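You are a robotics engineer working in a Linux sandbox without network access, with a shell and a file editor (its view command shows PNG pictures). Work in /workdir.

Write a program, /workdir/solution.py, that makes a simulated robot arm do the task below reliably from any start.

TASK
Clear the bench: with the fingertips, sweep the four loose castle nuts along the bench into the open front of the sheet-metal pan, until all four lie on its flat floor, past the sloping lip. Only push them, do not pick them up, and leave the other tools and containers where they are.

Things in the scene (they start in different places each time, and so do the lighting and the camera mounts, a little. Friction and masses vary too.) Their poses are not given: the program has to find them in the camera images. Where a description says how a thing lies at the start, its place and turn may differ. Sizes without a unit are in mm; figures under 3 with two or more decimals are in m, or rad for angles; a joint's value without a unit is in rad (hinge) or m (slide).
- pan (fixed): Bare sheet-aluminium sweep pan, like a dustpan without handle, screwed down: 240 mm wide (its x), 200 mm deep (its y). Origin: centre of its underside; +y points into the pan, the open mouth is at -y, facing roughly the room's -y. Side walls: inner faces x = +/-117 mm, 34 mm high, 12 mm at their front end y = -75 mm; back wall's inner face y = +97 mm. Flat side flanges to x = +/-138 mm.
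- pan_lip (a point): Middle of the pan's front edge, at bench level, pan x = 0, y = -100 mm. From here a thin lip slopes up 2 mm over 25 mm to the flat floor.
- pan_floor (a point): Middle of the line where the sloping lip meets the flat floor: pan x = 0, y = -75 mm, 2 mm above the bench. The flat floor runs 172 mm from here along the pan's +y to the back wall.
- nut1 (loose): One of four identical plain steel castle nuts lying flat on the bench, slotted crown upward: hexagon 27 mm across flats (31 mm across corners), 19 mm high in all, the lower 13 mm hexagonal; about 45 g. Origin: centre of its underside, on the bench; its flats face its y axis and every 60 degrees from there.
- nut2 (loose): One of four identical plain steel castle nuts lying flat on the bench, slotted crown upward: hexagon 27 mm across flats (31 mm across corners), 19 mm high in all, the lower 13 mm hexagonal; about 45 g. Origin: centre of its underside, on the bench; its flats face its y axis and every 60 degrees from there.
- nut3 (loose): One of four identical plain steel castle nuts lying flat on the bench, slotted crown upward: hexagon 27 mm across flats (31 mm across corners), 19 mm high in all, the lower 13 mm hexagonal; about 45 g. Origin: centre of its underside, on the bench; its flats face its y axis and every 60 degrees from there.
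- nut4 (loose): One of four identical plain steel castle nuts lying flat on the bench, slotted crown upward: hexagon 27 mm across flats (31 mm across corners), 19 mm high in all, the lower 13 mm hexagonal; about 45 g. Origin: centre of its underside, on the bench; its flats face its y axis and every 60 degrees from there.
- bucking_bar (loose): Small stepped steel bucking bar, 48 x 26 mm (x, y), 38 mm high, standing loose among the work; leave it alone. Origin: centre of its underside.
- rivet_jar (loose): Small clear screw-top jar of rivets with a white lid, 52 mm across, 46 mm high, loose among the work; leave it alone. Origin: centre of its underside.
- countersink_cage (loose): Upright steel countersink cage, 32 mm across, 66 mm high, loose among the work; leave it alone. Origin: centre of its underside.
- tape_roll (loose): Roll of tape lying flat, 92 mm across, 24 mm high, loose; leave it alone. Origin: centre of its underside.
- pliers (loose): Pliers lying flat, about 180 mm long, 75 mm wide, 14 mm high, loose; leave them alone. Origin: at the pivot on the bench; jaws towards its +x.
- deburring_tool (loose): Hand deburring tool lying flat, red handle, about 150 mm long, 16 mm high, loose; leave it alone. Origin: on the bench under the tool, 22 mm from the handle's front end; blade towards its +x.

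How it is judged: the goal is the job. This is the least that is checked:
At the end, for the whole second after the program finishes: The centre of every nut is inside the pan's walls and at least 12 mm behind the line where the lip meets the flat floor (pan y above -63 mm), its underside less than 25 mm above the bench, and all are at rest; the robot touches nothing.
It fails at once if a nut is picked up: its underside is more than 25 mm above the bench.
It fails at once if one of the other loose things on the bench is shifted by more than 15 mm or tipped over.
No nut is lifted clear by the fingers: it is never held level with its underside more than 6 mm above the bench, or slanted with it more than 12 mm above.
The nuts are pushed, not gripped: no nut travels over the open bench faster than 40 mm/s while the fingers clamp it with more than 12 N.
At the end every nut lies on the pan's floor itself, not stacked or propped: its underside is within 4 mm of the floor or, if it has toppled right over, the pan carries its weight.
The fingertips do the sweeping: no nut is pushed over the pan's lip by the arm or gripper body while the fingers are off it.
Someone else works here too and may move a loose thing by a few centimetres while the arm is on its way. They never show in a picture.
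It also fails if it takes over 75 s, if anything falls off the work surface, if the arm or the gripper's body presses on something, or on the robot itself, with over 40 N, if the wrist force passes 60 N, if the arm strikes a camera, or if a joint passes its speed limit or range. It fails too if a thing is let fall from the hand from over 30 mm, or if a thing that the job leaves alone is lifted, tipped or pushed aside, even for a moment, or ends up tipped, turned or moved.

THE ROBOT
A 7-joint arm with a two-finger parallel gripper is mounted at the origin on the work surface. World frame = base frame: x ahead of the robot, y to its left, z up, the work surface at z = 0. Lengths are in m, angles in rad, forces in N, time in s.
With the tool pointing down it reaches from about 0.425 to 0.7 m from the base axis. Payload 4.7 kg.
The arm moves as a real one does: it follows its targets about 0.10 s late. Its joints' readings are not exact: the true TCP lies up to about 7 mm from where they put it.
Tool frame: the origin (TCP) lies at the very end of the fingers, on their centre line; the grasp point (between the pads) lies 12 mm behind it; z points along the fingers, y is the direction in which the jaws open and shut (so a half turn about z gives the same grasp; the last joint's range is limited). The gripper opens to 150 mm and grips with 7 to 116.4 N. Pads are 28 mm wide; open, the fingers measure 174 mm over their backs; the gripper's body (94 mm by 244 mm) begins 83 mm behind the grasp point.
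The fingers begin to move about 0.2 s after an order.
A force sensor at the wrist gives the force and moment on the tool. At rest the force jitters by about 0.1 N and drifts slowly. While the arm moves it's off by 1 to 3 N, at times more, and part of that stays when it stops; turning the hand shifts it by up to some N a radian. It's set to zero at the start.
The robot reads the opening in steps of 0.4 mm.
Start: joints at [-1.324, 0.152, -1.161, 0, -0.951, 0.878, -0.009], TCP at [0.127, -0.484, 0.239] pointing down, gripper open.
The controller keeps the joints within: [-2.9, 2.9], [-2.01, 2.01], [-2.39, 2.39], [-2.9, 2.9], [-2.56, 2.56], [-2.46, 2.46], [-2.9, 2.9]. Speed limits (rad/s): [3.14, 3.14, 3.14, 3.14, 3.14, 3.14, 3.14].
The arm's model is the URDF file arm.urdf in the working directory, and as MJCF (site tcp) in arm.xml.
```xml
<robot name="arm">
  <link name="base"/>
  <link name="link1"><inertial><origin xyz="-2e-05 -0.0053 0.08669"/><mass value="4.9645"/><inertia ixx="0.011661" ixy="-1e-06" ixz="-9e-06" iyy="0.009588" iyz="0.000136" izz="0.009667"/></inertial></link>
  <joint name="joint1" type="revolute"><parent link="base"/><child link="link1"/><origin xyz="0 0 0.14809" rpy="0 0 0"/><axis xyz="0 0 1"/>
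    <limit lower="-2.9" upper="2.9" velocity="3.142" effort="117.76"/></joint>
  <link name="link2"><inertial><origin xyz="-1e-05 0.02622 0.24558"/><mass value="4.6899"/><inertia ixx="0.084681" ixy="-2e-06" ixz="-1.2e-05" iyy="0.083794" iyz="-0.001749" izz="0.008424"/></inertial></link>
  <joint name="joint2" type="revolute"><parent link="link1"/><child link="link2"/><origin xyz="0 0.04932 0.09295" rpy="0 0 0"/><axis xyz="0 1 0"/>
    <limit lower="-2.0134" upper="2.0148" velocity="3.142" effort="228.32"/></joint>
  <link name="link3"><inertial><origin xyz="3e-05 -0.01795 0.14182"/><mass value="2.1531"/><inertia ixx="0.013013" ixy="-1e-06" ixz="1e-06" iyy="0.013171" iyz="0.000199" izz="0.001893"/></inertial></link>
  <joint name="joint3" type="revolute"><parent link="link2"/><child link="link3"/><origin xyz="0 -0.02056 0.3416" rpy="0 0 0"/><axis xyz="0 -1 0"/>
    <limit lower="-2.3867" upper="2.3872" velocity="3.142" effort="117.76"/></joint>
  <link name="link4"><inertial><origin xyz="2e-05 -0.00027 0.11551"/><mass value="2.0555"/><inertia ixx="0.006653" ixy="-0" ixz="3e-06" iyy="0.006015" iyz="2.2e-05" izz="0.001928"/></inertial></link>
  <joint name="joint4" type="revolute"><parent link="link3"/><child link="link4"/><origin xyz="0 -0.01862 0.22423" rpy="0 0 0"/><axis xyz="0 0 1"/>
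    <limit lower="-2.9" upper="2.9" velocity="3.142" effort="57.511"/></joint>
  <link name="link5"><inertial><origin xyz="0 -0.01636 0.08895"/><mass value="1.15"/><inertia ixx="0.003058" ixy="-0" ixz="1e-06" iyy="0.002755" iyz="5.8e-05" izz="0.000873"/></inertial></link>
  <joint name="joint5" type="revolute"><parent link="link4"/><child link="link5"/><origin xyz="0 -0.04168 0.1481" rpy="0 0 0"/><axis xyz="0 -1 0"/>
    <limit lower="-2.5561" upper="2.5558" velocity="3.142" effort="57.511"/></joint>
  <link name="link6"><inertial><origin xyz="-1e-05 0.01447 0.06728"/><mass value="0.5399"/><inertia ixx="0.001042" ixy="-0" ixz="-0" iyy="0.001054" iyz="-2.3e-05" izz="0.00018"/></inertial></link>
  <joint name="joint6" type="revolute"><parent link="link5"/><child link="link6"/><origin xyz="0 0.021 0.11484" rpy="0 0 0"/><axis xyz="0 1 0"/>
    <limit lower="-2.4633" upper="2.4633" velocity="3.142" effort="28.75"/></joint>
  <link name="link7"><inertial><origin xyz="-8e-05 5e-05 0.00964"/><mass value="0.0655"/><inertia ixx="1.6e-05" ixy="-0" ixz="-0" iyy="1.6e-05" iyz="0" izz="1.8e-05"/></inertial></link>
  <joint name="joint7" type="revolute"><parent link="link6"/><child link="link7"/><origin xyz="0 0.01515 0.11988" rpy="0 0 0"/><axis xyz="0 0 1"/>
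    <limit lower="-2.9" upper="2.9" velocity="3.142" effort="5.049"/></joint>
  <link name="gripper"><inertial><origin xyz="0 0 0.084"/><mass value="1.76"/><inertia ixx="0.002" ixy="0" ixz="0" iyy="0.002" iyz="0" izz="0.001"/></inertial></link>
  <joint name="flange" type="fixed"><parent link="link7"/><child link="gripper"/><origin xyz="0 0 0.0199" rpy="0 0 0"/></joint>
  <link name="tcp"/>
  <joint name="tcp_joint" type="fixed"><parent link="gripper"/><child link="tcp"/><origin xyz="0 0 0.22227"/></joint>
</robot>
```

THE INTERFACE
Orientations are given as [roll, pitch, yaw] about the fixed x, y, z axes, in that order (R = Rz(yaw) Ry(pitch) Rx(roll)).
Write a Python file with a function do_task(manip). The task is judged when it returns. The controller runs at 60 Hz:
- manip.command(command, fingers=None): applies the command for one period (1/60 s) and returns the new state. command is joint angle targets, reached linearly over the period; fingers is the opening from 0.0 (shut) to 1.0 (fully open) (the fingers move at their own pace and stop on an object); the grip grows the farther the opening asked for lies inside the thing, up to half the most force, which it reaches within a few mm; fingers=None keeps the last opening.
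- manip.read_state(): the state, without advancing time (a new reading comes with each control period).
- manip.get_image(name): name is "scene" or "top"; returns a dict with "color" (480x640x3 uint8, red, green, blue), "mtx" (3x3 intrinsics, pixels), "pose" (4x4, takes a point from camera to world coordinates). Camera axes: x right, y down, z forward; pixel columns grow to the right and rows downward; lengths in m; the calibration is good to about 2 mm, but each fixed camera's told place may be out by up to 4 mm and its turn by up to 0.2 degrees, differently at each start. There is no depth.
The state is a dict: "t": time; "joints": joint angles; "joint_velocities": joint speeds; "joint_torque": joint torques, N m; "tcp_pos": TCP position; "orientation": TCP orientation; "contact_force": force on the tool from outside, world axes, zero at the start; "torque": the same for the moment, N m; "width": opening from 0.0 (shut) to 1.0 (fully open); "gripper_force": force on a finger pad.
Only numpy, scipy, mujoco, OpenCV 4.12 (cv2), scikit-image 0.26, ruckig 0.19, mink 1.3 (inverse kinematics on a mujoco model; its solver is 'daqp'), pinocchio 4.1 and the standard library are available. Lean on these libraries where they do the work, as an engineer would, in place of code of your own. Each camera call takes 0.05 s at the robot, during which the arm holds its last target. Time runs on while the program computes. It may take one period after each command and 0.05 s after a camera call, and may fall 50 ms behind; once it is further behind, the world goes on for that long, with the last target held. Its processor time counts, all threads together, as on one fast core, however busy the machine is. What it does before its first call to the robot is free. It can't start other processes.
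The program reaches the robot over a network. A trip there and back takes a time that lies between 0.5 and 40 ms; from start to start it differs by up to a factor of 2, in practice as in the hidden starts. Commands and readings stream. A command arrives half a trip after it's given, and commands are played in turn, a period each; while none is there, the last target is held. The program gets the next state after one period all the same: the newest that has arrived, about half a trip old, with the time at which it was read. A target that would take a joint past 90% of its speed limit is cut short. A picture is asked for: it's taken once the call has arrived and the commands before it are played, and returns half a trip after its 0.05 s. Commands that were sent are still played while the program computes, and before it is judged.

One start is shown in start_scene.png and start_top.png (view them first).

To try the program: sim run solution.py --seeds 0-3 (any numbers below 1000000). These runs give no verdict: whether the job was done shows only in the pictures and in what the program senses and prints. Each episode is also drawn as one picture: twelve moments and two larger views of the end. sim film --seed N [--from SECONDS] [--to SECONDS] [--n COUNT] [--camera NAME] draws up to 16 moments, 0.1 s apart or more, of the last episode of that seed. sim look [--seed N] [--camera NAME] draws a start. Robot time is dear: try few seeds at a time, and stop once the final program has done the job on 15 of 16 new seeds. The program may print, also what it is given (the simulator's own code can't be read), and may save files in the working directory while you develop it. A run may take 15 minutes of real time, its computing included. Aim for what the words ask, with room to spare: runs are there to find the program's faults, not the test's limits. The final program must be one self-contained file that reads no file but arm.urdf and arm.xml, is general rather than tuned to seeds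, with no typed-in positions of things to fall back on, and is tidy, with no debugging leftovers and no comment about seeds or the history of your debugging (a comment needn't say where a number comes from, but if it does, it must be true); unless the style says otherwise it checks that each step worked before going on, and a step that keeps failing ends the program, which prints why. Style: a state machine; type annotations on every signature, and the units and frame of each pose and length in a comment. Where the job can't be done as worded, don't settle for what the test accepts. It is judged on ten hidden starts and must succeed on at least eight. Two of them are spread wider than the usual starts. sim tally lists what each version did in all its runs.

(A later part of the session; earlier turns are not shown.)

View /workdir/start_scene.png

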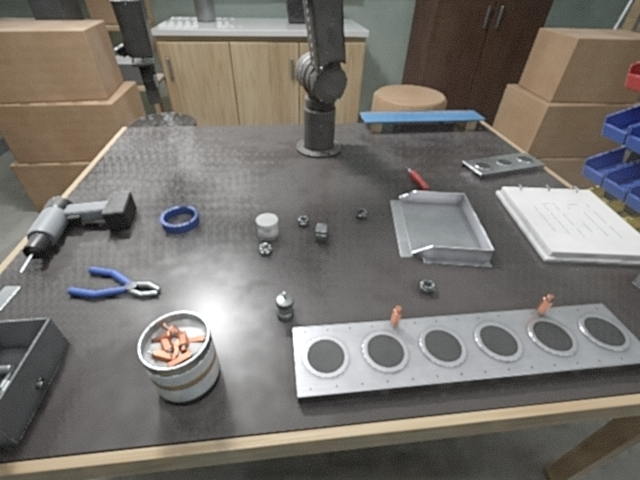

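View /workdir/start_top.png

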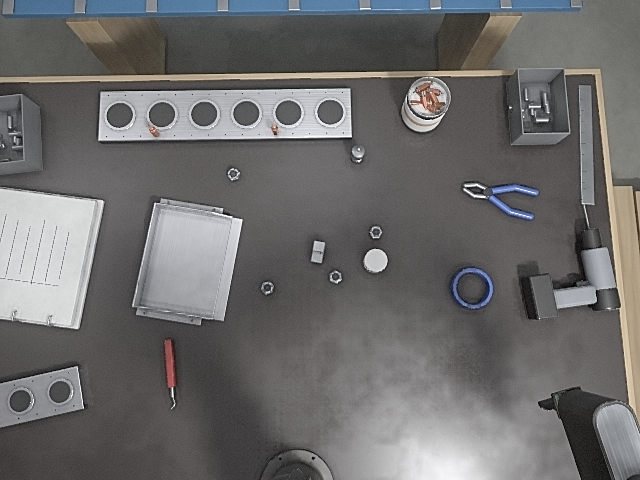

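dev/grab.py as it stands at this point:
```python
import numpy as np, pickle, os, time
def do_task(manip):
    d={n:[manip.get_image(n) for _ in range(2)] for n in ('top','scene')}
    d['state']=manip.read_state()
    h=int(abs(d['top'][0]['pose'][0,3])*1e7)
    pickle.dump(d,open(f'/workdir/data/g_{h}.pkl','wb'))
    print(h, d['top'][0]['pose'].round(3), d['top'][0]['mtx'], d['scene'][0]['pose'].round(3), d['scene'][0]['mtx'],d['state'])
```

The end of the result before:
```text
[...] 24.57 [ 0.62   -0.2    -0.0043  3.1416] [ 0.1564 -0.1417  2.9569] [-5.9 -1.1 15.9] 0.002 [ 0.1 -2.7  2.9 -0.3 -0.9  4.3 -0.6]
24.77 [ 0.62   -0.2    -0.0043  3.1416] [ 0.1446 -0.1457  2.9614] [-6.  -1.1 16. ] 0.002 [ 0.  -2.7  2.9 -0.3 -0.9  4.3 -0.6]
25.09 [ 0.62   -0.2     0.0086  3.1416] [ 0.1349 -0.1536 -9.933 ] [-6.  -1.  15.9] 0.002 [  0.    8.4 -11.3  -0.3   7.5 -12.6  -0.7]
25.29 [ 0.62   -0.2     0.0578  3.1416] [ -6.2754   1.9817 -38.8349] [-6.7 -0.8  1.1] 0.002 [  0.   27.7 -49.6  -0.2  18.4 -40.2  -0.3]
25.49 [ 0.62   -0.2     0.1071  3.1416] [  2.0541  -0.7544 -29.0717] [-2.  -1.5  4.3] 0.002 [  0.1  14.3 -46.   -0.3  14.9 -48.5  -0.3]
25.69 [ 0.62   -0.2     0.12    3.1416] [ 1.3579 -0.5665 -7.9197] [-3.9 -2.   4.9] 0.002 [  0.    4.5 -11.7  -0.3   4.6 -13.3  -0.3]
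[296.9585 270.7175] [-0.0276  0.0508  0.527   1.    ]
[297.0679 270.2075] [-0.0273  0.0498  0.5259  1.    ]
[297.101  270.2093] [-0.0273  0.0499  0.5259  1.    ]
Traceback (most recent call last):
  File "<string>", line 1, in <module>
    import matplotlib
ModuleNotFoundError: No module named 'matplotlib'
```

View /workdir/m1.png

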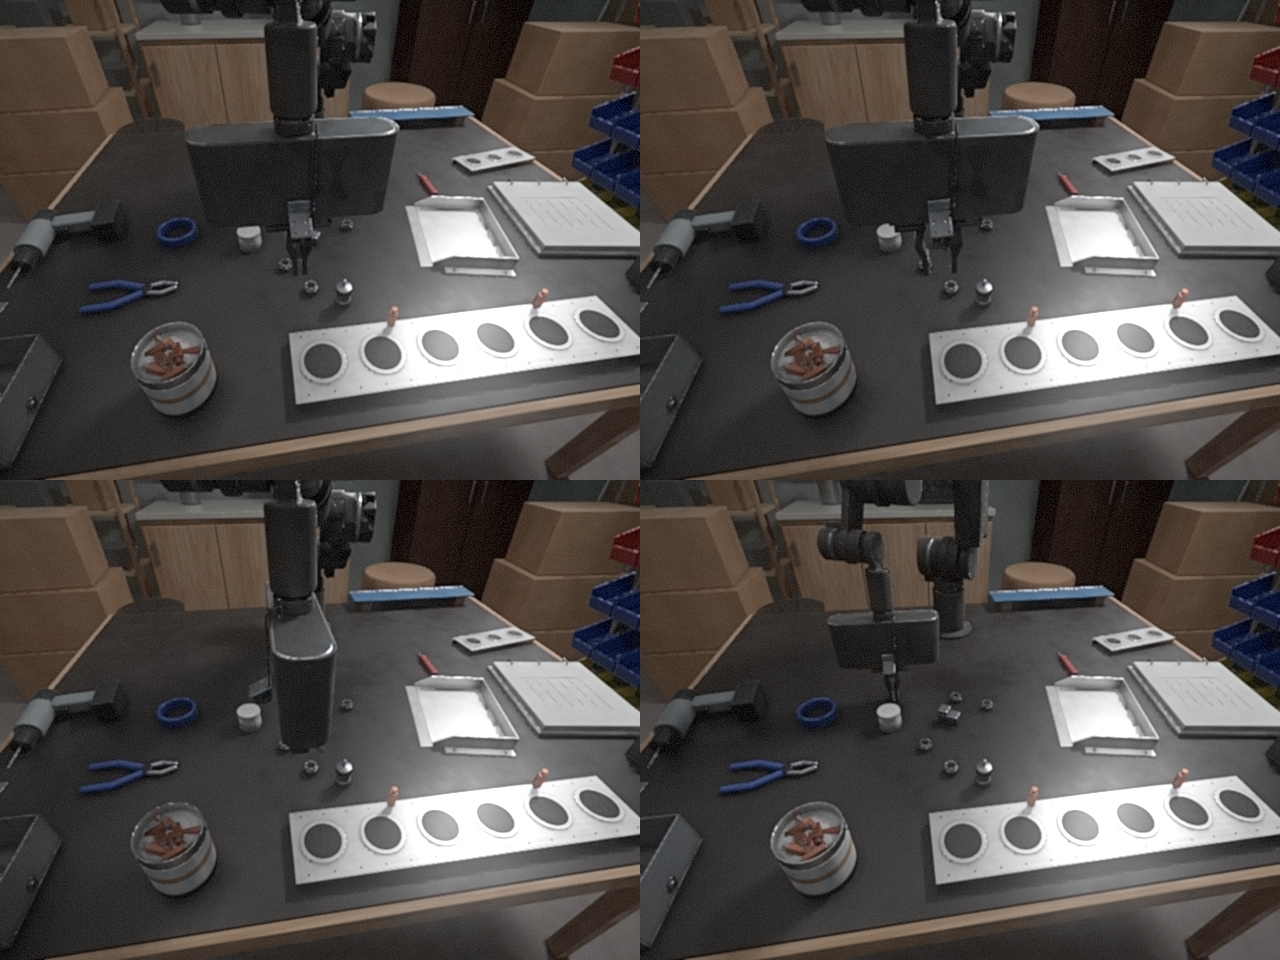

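```bash
cd /workdir; cat > dev/p2.py <<'E'
import pickle,numpy as np,cv2
log,ims=pickle.load(open('data/probe.pkl','rb'))
o=[]
for k,c in ((1,0),(2,0),(3,0),(9,0),(0,1),(0,0)):
    im=ims[k][c]; s=ims[k][2]
    p=np.linalg.inv(im['pose'])@np.r_[s['tcp_pos'],1]; u=im['mtx']@p[:3]; u=(u[:2]/u[2]); print(u,p)
    M=np.array([[6,0,250-6*u[0]],[0,6,480-6*u[1]]])
    a=cv2.warpAffine(im['color'][:,:,::-1],M,(500,600),flags=cv2.INTER_CUBIC)
    a=(255*(a/255.)**.6).astype(np.uint8); cv2.circle(a,(250,480),3,(0,0,255),-1)
    o.append(a)
cv2.imwrite('m1.png',np.vstack([np.hstack(o[:3]),np.hstack(o[3:])]))
E
python3 dev/p2.py
```

View /workdir/m1.png

View /workdir/pics/film_3_0.png

```text
[296.95845621 270.71753135] [-0.02757736  0.05075658  0.52699786  1.        ]
[297.06793982 270.20749193] [-0.02734834  0.04984795  0.52592448  1.        ]
[297.10102823 270.20927417] [-0.02729603  0.04985063  0.52592308  1.        ]
[255.0771319  278.93054096] [-0.1281131   0.08703799  0.71951372  1.        ]
[562.07337056 457.22756381] [0.4137597  0.38222685 0.87909339 1.        ]
[138.8859696   99.12140119] [-0.48061879 -0.38205638  0.91223932  1.        ]
```

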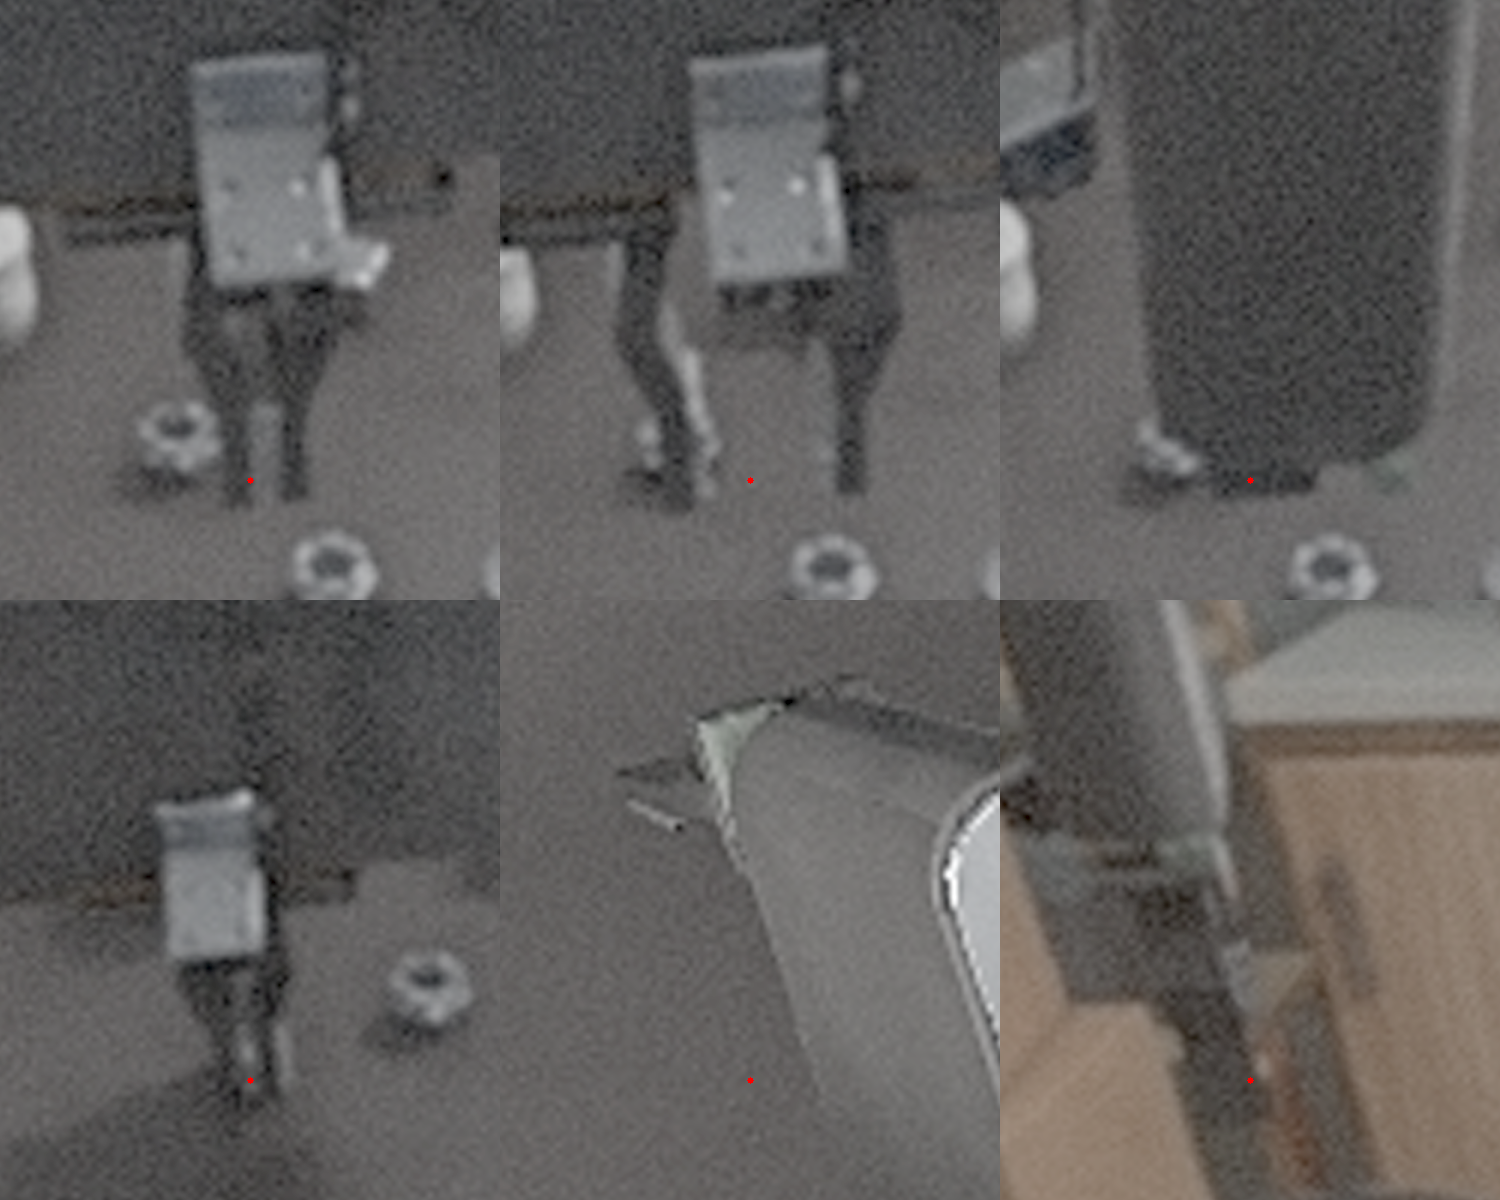

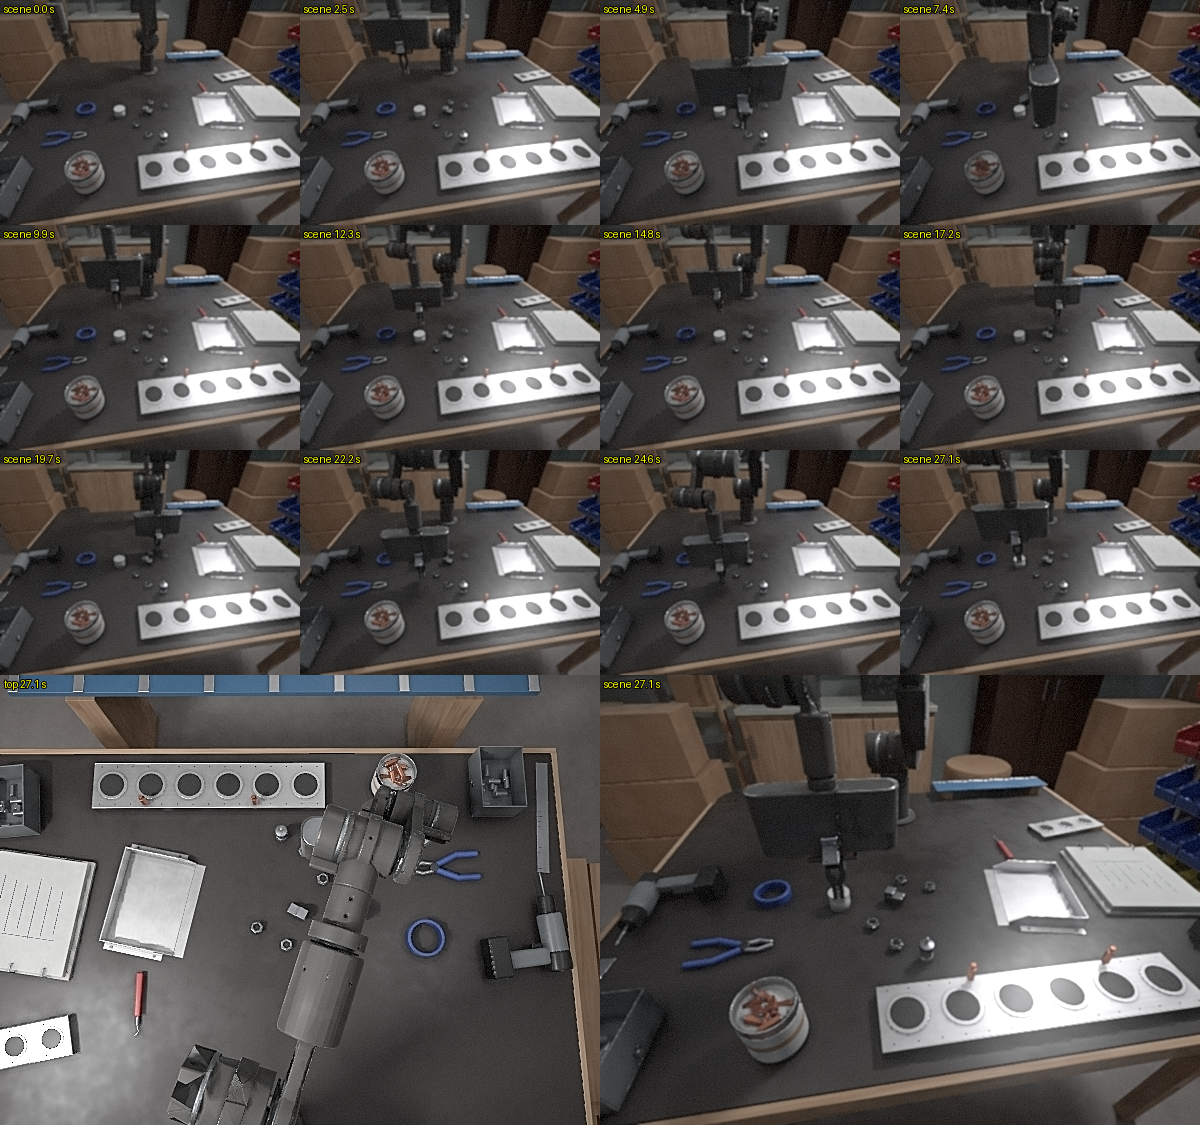

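```bash
cd /workdir; rm data/g_*; cat > dev/grab.py <<'E'
import numpy as np, pickle
def do_task(manip):
    d={n:[manip.get_image(n) for _ in range(2)] for n in ('top','scene')}
    h=int(abs(d['top'][0]['pose'][0,3])*1e7)
    pickle.dump(d,open(f'/workdir/data/h_{h}.pkl','wb'))
    print('H',h)
E
sim run dev/grab.py --seeds 0-29 > log.txt; awk '/^seed.*ran/{s=$2} /H /{sub(":","",s); print "mv data/h_"$2".pkl data/g_"s".pkl"}' log.txt | sh; ls data | wc -l
cat > dev/p3.py <<'E'
import pickle,numpy as np,cv2
def rect(im,z,res=.001,x0=.85,y0=.48,H=560,W=950):
    P=im['mtx']@np.linalg.inv(im['pose'])[:3]
    A=np.array([[0,-res,x0],[-res,0,y0],[0,0,z],[0,0,1]])
    return cv2.warpPerspective(im['color'][:,:,::-1],P@A,(W,H),flags=cv2.INTER_CUBIC|cv2.WARP_INVERSE_MAP)
if __name__=='__main__':
  o=[cv2.resize(rect(pickle.load(open(f'data/g_{s}.pkl','rb'))['top'][0],0),None,fx=.5,fy=.5,interpolation=cv2.INTER_AREA) for s in range(12,30)]
  cv2.imwrite('m1.png',np.vstack([np.hstack(o[i:i+3]) for i in range(0,18,3)]))
  o=[]
  for s in (2,3,12):
    d=pickle.load(open(f'data/g_{s}.pkl','rb')); o.append(np.hstack([rect(d['top'][0],0),rect(d['scene'][0],0)]))
  cv2.imwrite('m2.png',np.vstack(o))
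E
python3 dev/p3.py
```

View /workdir/m1.png

View /workdir/m2.png

```text
31
```

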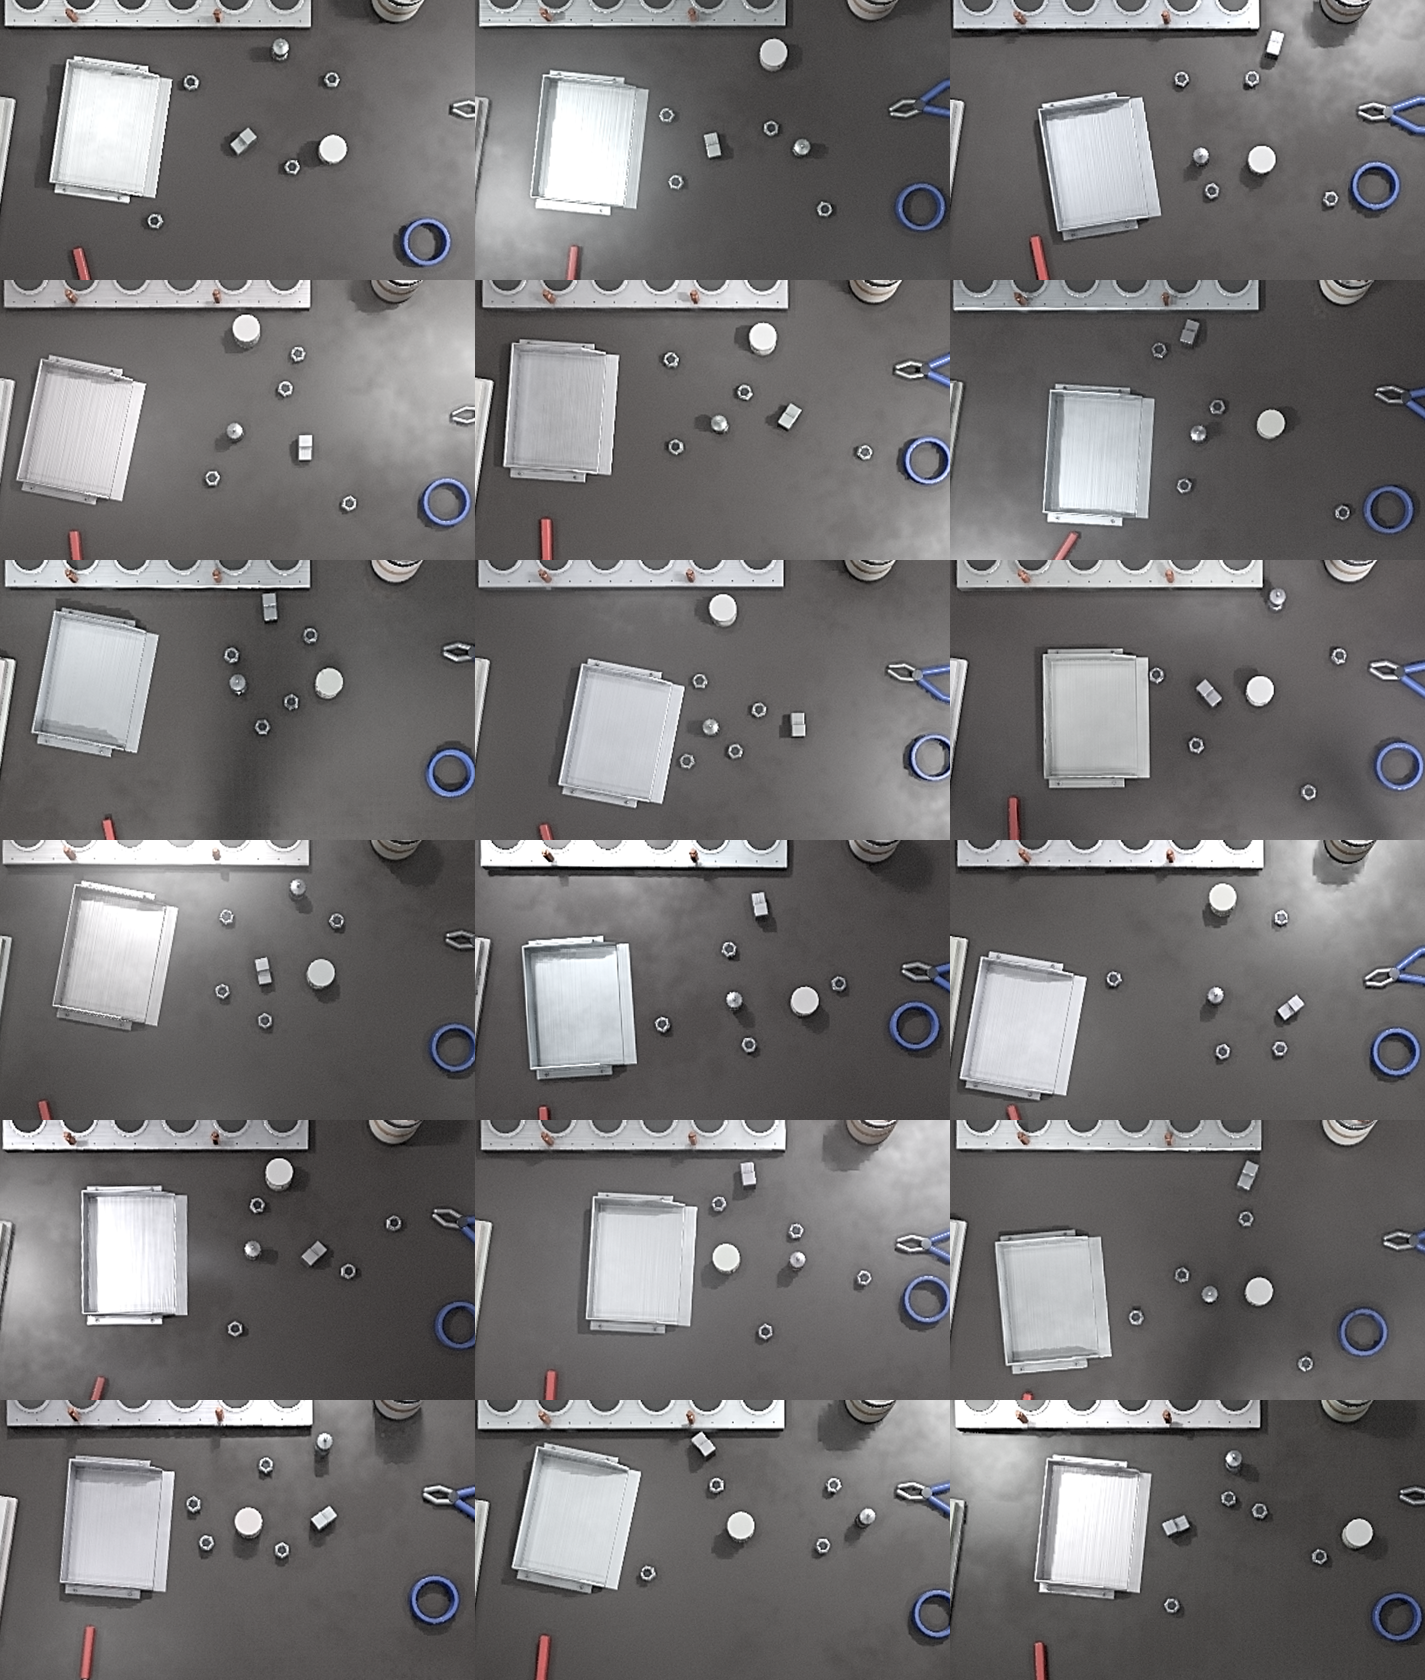

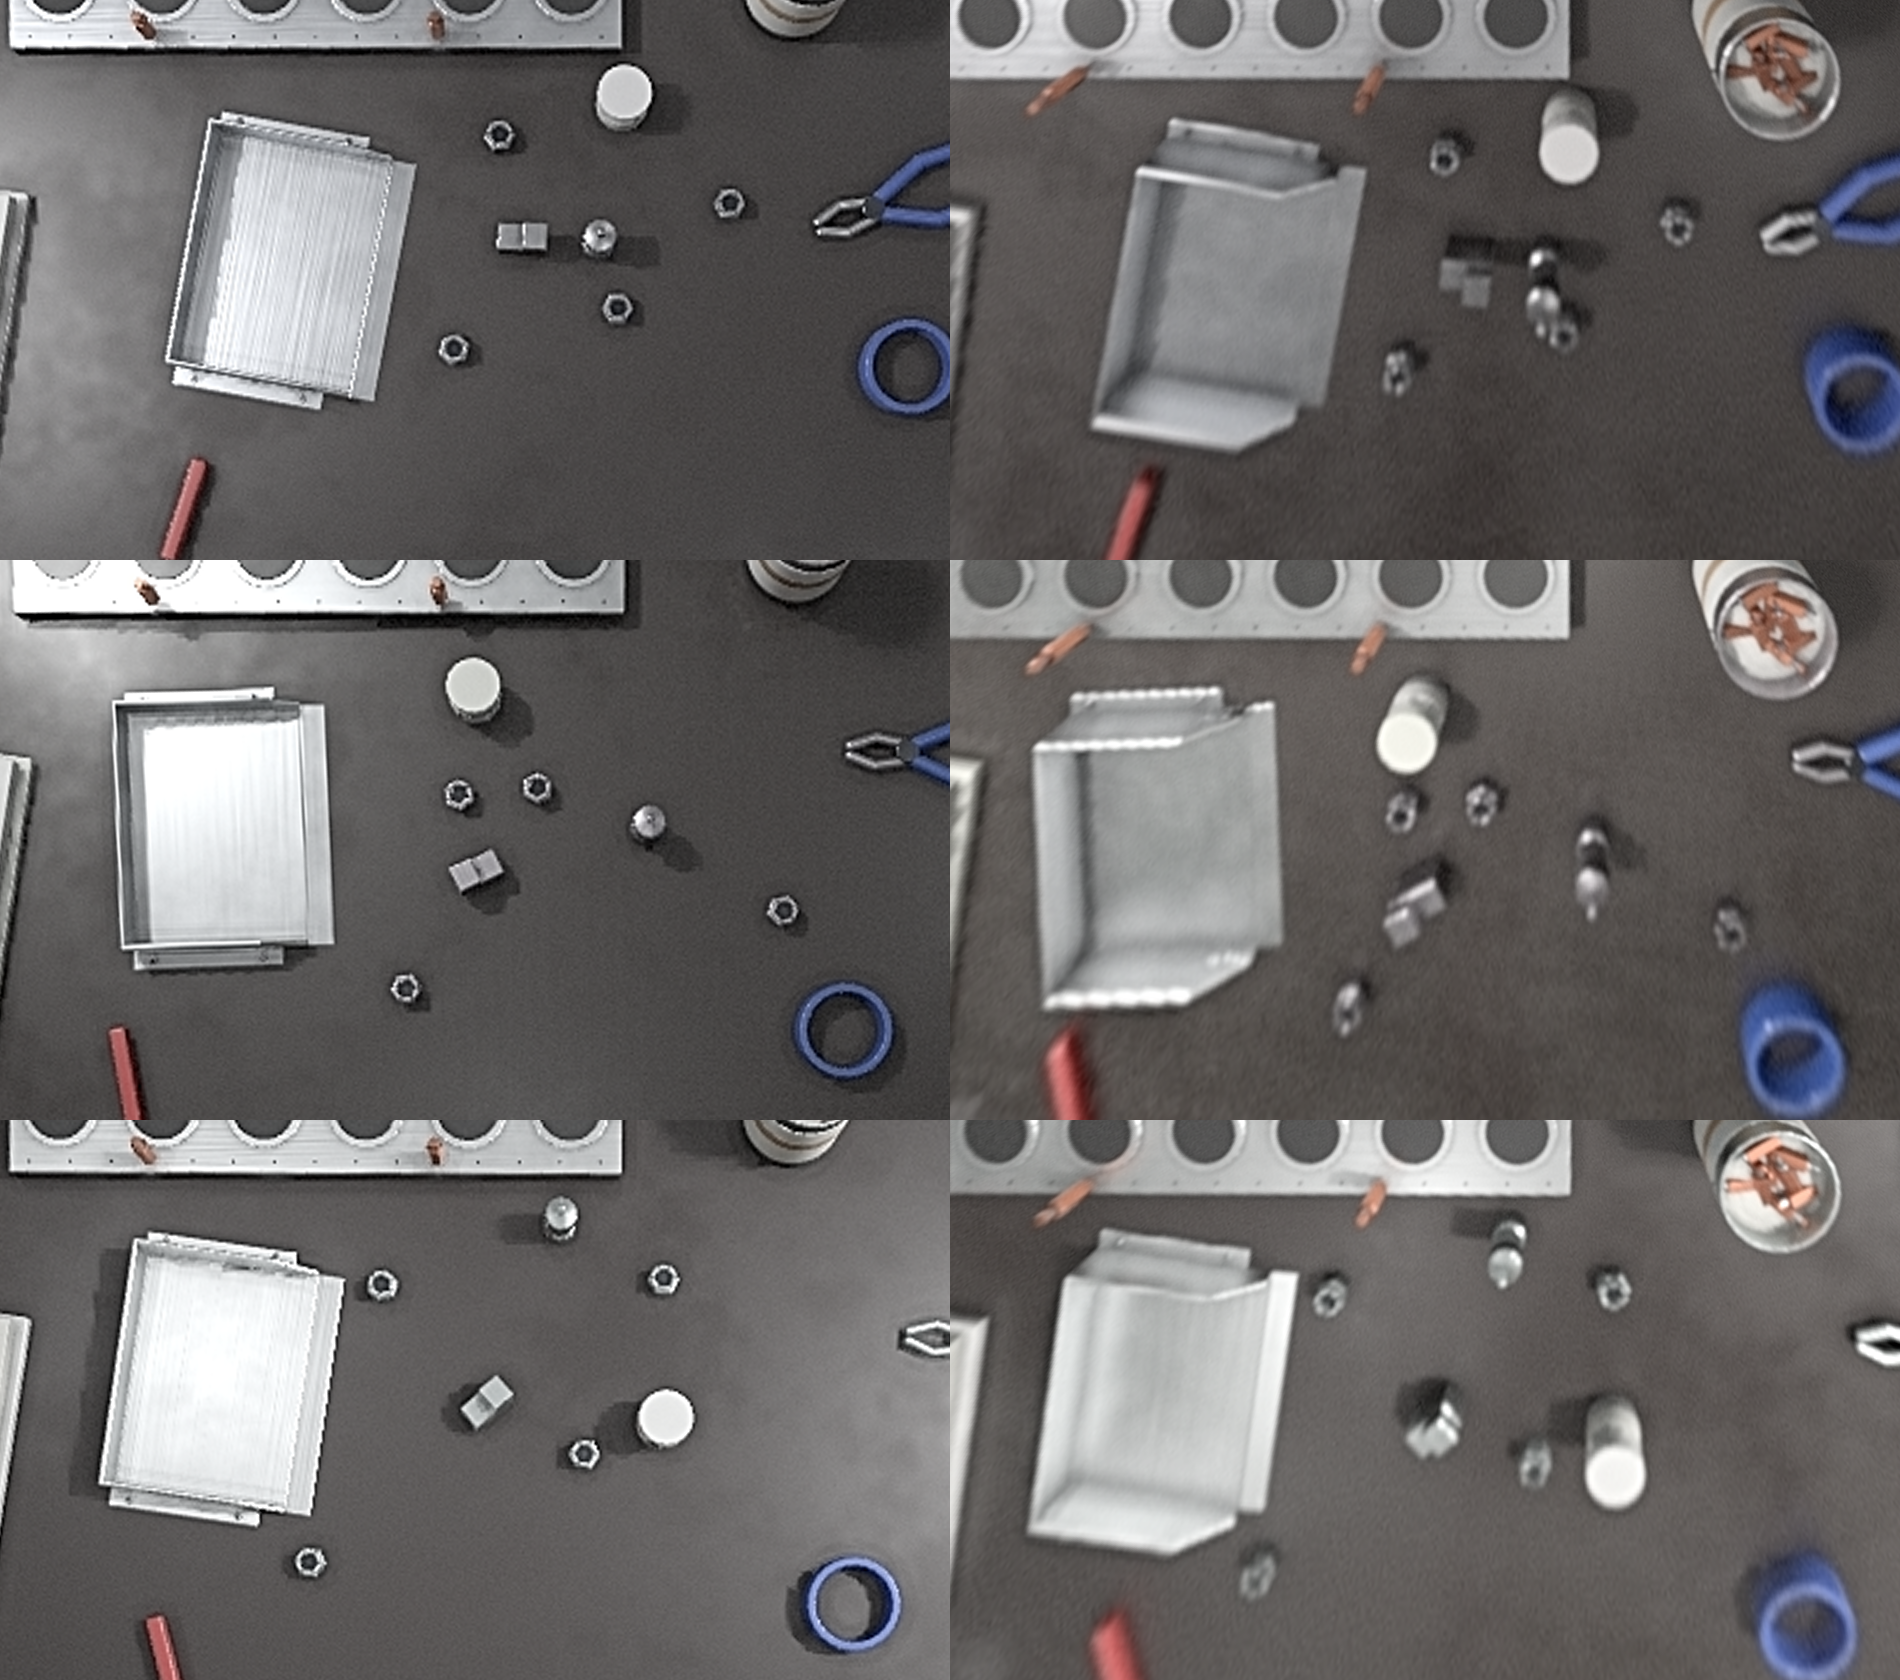

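```bash
cd /workdir; cat > dev/probe2.py <<'E'
import numpy as np, pickle, mujoco
from scipy.spatial.transform import Rotation as Ro
m=mujoco.MjModel.from_xml_path('/workdir/arm.xml'); d=mujoco.MjData(m)
def ik(q,p,Rt):
    q=q.copy()
    for _ in range(200):
        d.qpos[:]=q; mujoco.mj_kinematics(m,d); mujoco.mj_comPos(m,d)
        J=np.zeros((6,7)); mujoco.mj_jacSite(m,d,J[:3],J[3:],0)
        e=np.r_[p-d.site_xpos[0],Ro.from_matrix(Rt@d.site_xmat[0].reshape(3,3).T).as_rotvec()]
        q+=.2*J.T@np.linalg.solve(J@J.T+1e-4*np.eye(6),e)
    return q
def do_task(manip):
    q=np.array([-1.324,0.152,-1.161,0,-0.951,0.878,-0.009]); ims=[]
    c=manip.get_image('scene')['pose'][:3,3]
    p=np.array([.74,-.28,.27]); r=c-(p+[0,0,.05]); r/=np.linalg.norm(r)
    z=np.array([0,0,-1.]); z-=r*(z@r); z/=np.linalg.norm(z); R0=np.c_[-r,np.cross(z,-r),z]
    for a in (0,np.pi/2):
        R=R0@Ro.from_euler('z',a).as_matrix(); q1=ik(q,p,R); print(q1)
        for i in range(1,161):
            u=min(1,i/120); s=manip.command(q+(q1-q)*u**3*(10-15*u+6*u*u),20/150)
        q=q1; ims.append(([manip.get_image('scene') for _ in range(4)],s))
    pickle.dump(ims,open('/workdir/data/probe2.pkl','wb'))
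E
sim run dev/probe2.py --seeds 12; cat > dev/p4.py <<'E'
import pickle,numpy as np,cv2
from scipy.spatial.transform import Rotation as Ro
o=[]
for k,(I,s) in enumerate(pickle.load(open('data/probe2.pkl','rb'))):
    im=I[0]; col=np.mean([i['color'] for i in I],0)[:,:,::-1]; R=Ro.from_euler('xyz',s['orientation']).as_matrix()
    P=im['mtx']@np.linalg.inv(im['pose'])[:3]; u=R[:,1-k]; v=R[:,2]; res=.00033333
    A=np.r_[np.c_[u*res,v*res,s['tcp_pos']-u*.14-v*.18],[[0,0,1]]]
    a=cv2.warpPerspective(col,P@A,(840,600),flags=cv2.INTER_CUBIC|cv2.WARP_INVERSE_MAP)
    a=(255*(a.clip(0,255)/255.)**.6).astype(np.uint8)
    for x in range(0,840,30):
        for y in range(0,600,30): cv2.circle(a,(x,y),2 if x==420 or y==540 else 1,(0,0,255),-1)
    o.append(a)
cv2.imwrite('m1.png',np.hstack(o))
E
python3 dev/p4.py
```

View /workdir/m1.png

```text
seed 12: ran (7.27 s)
  peaks (forces smoothed over 0.04 s; joint_speed as a share of its limit): {'wrist_N': 5.19, 'joint_speed': 0.48}
  printed:
    [-0.54407793  0.69163949 -0.53883052  0.32896744 -0.62512461  0.98857099
     -0.80091597]
    [-0.54137348  0.67812272 -0.57188165  0.32796057 -0.56731986  1.02706048
      0.76599801]
seed 12 drawn, picture: /workdir/pics/film_34_12.png
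1 run
```

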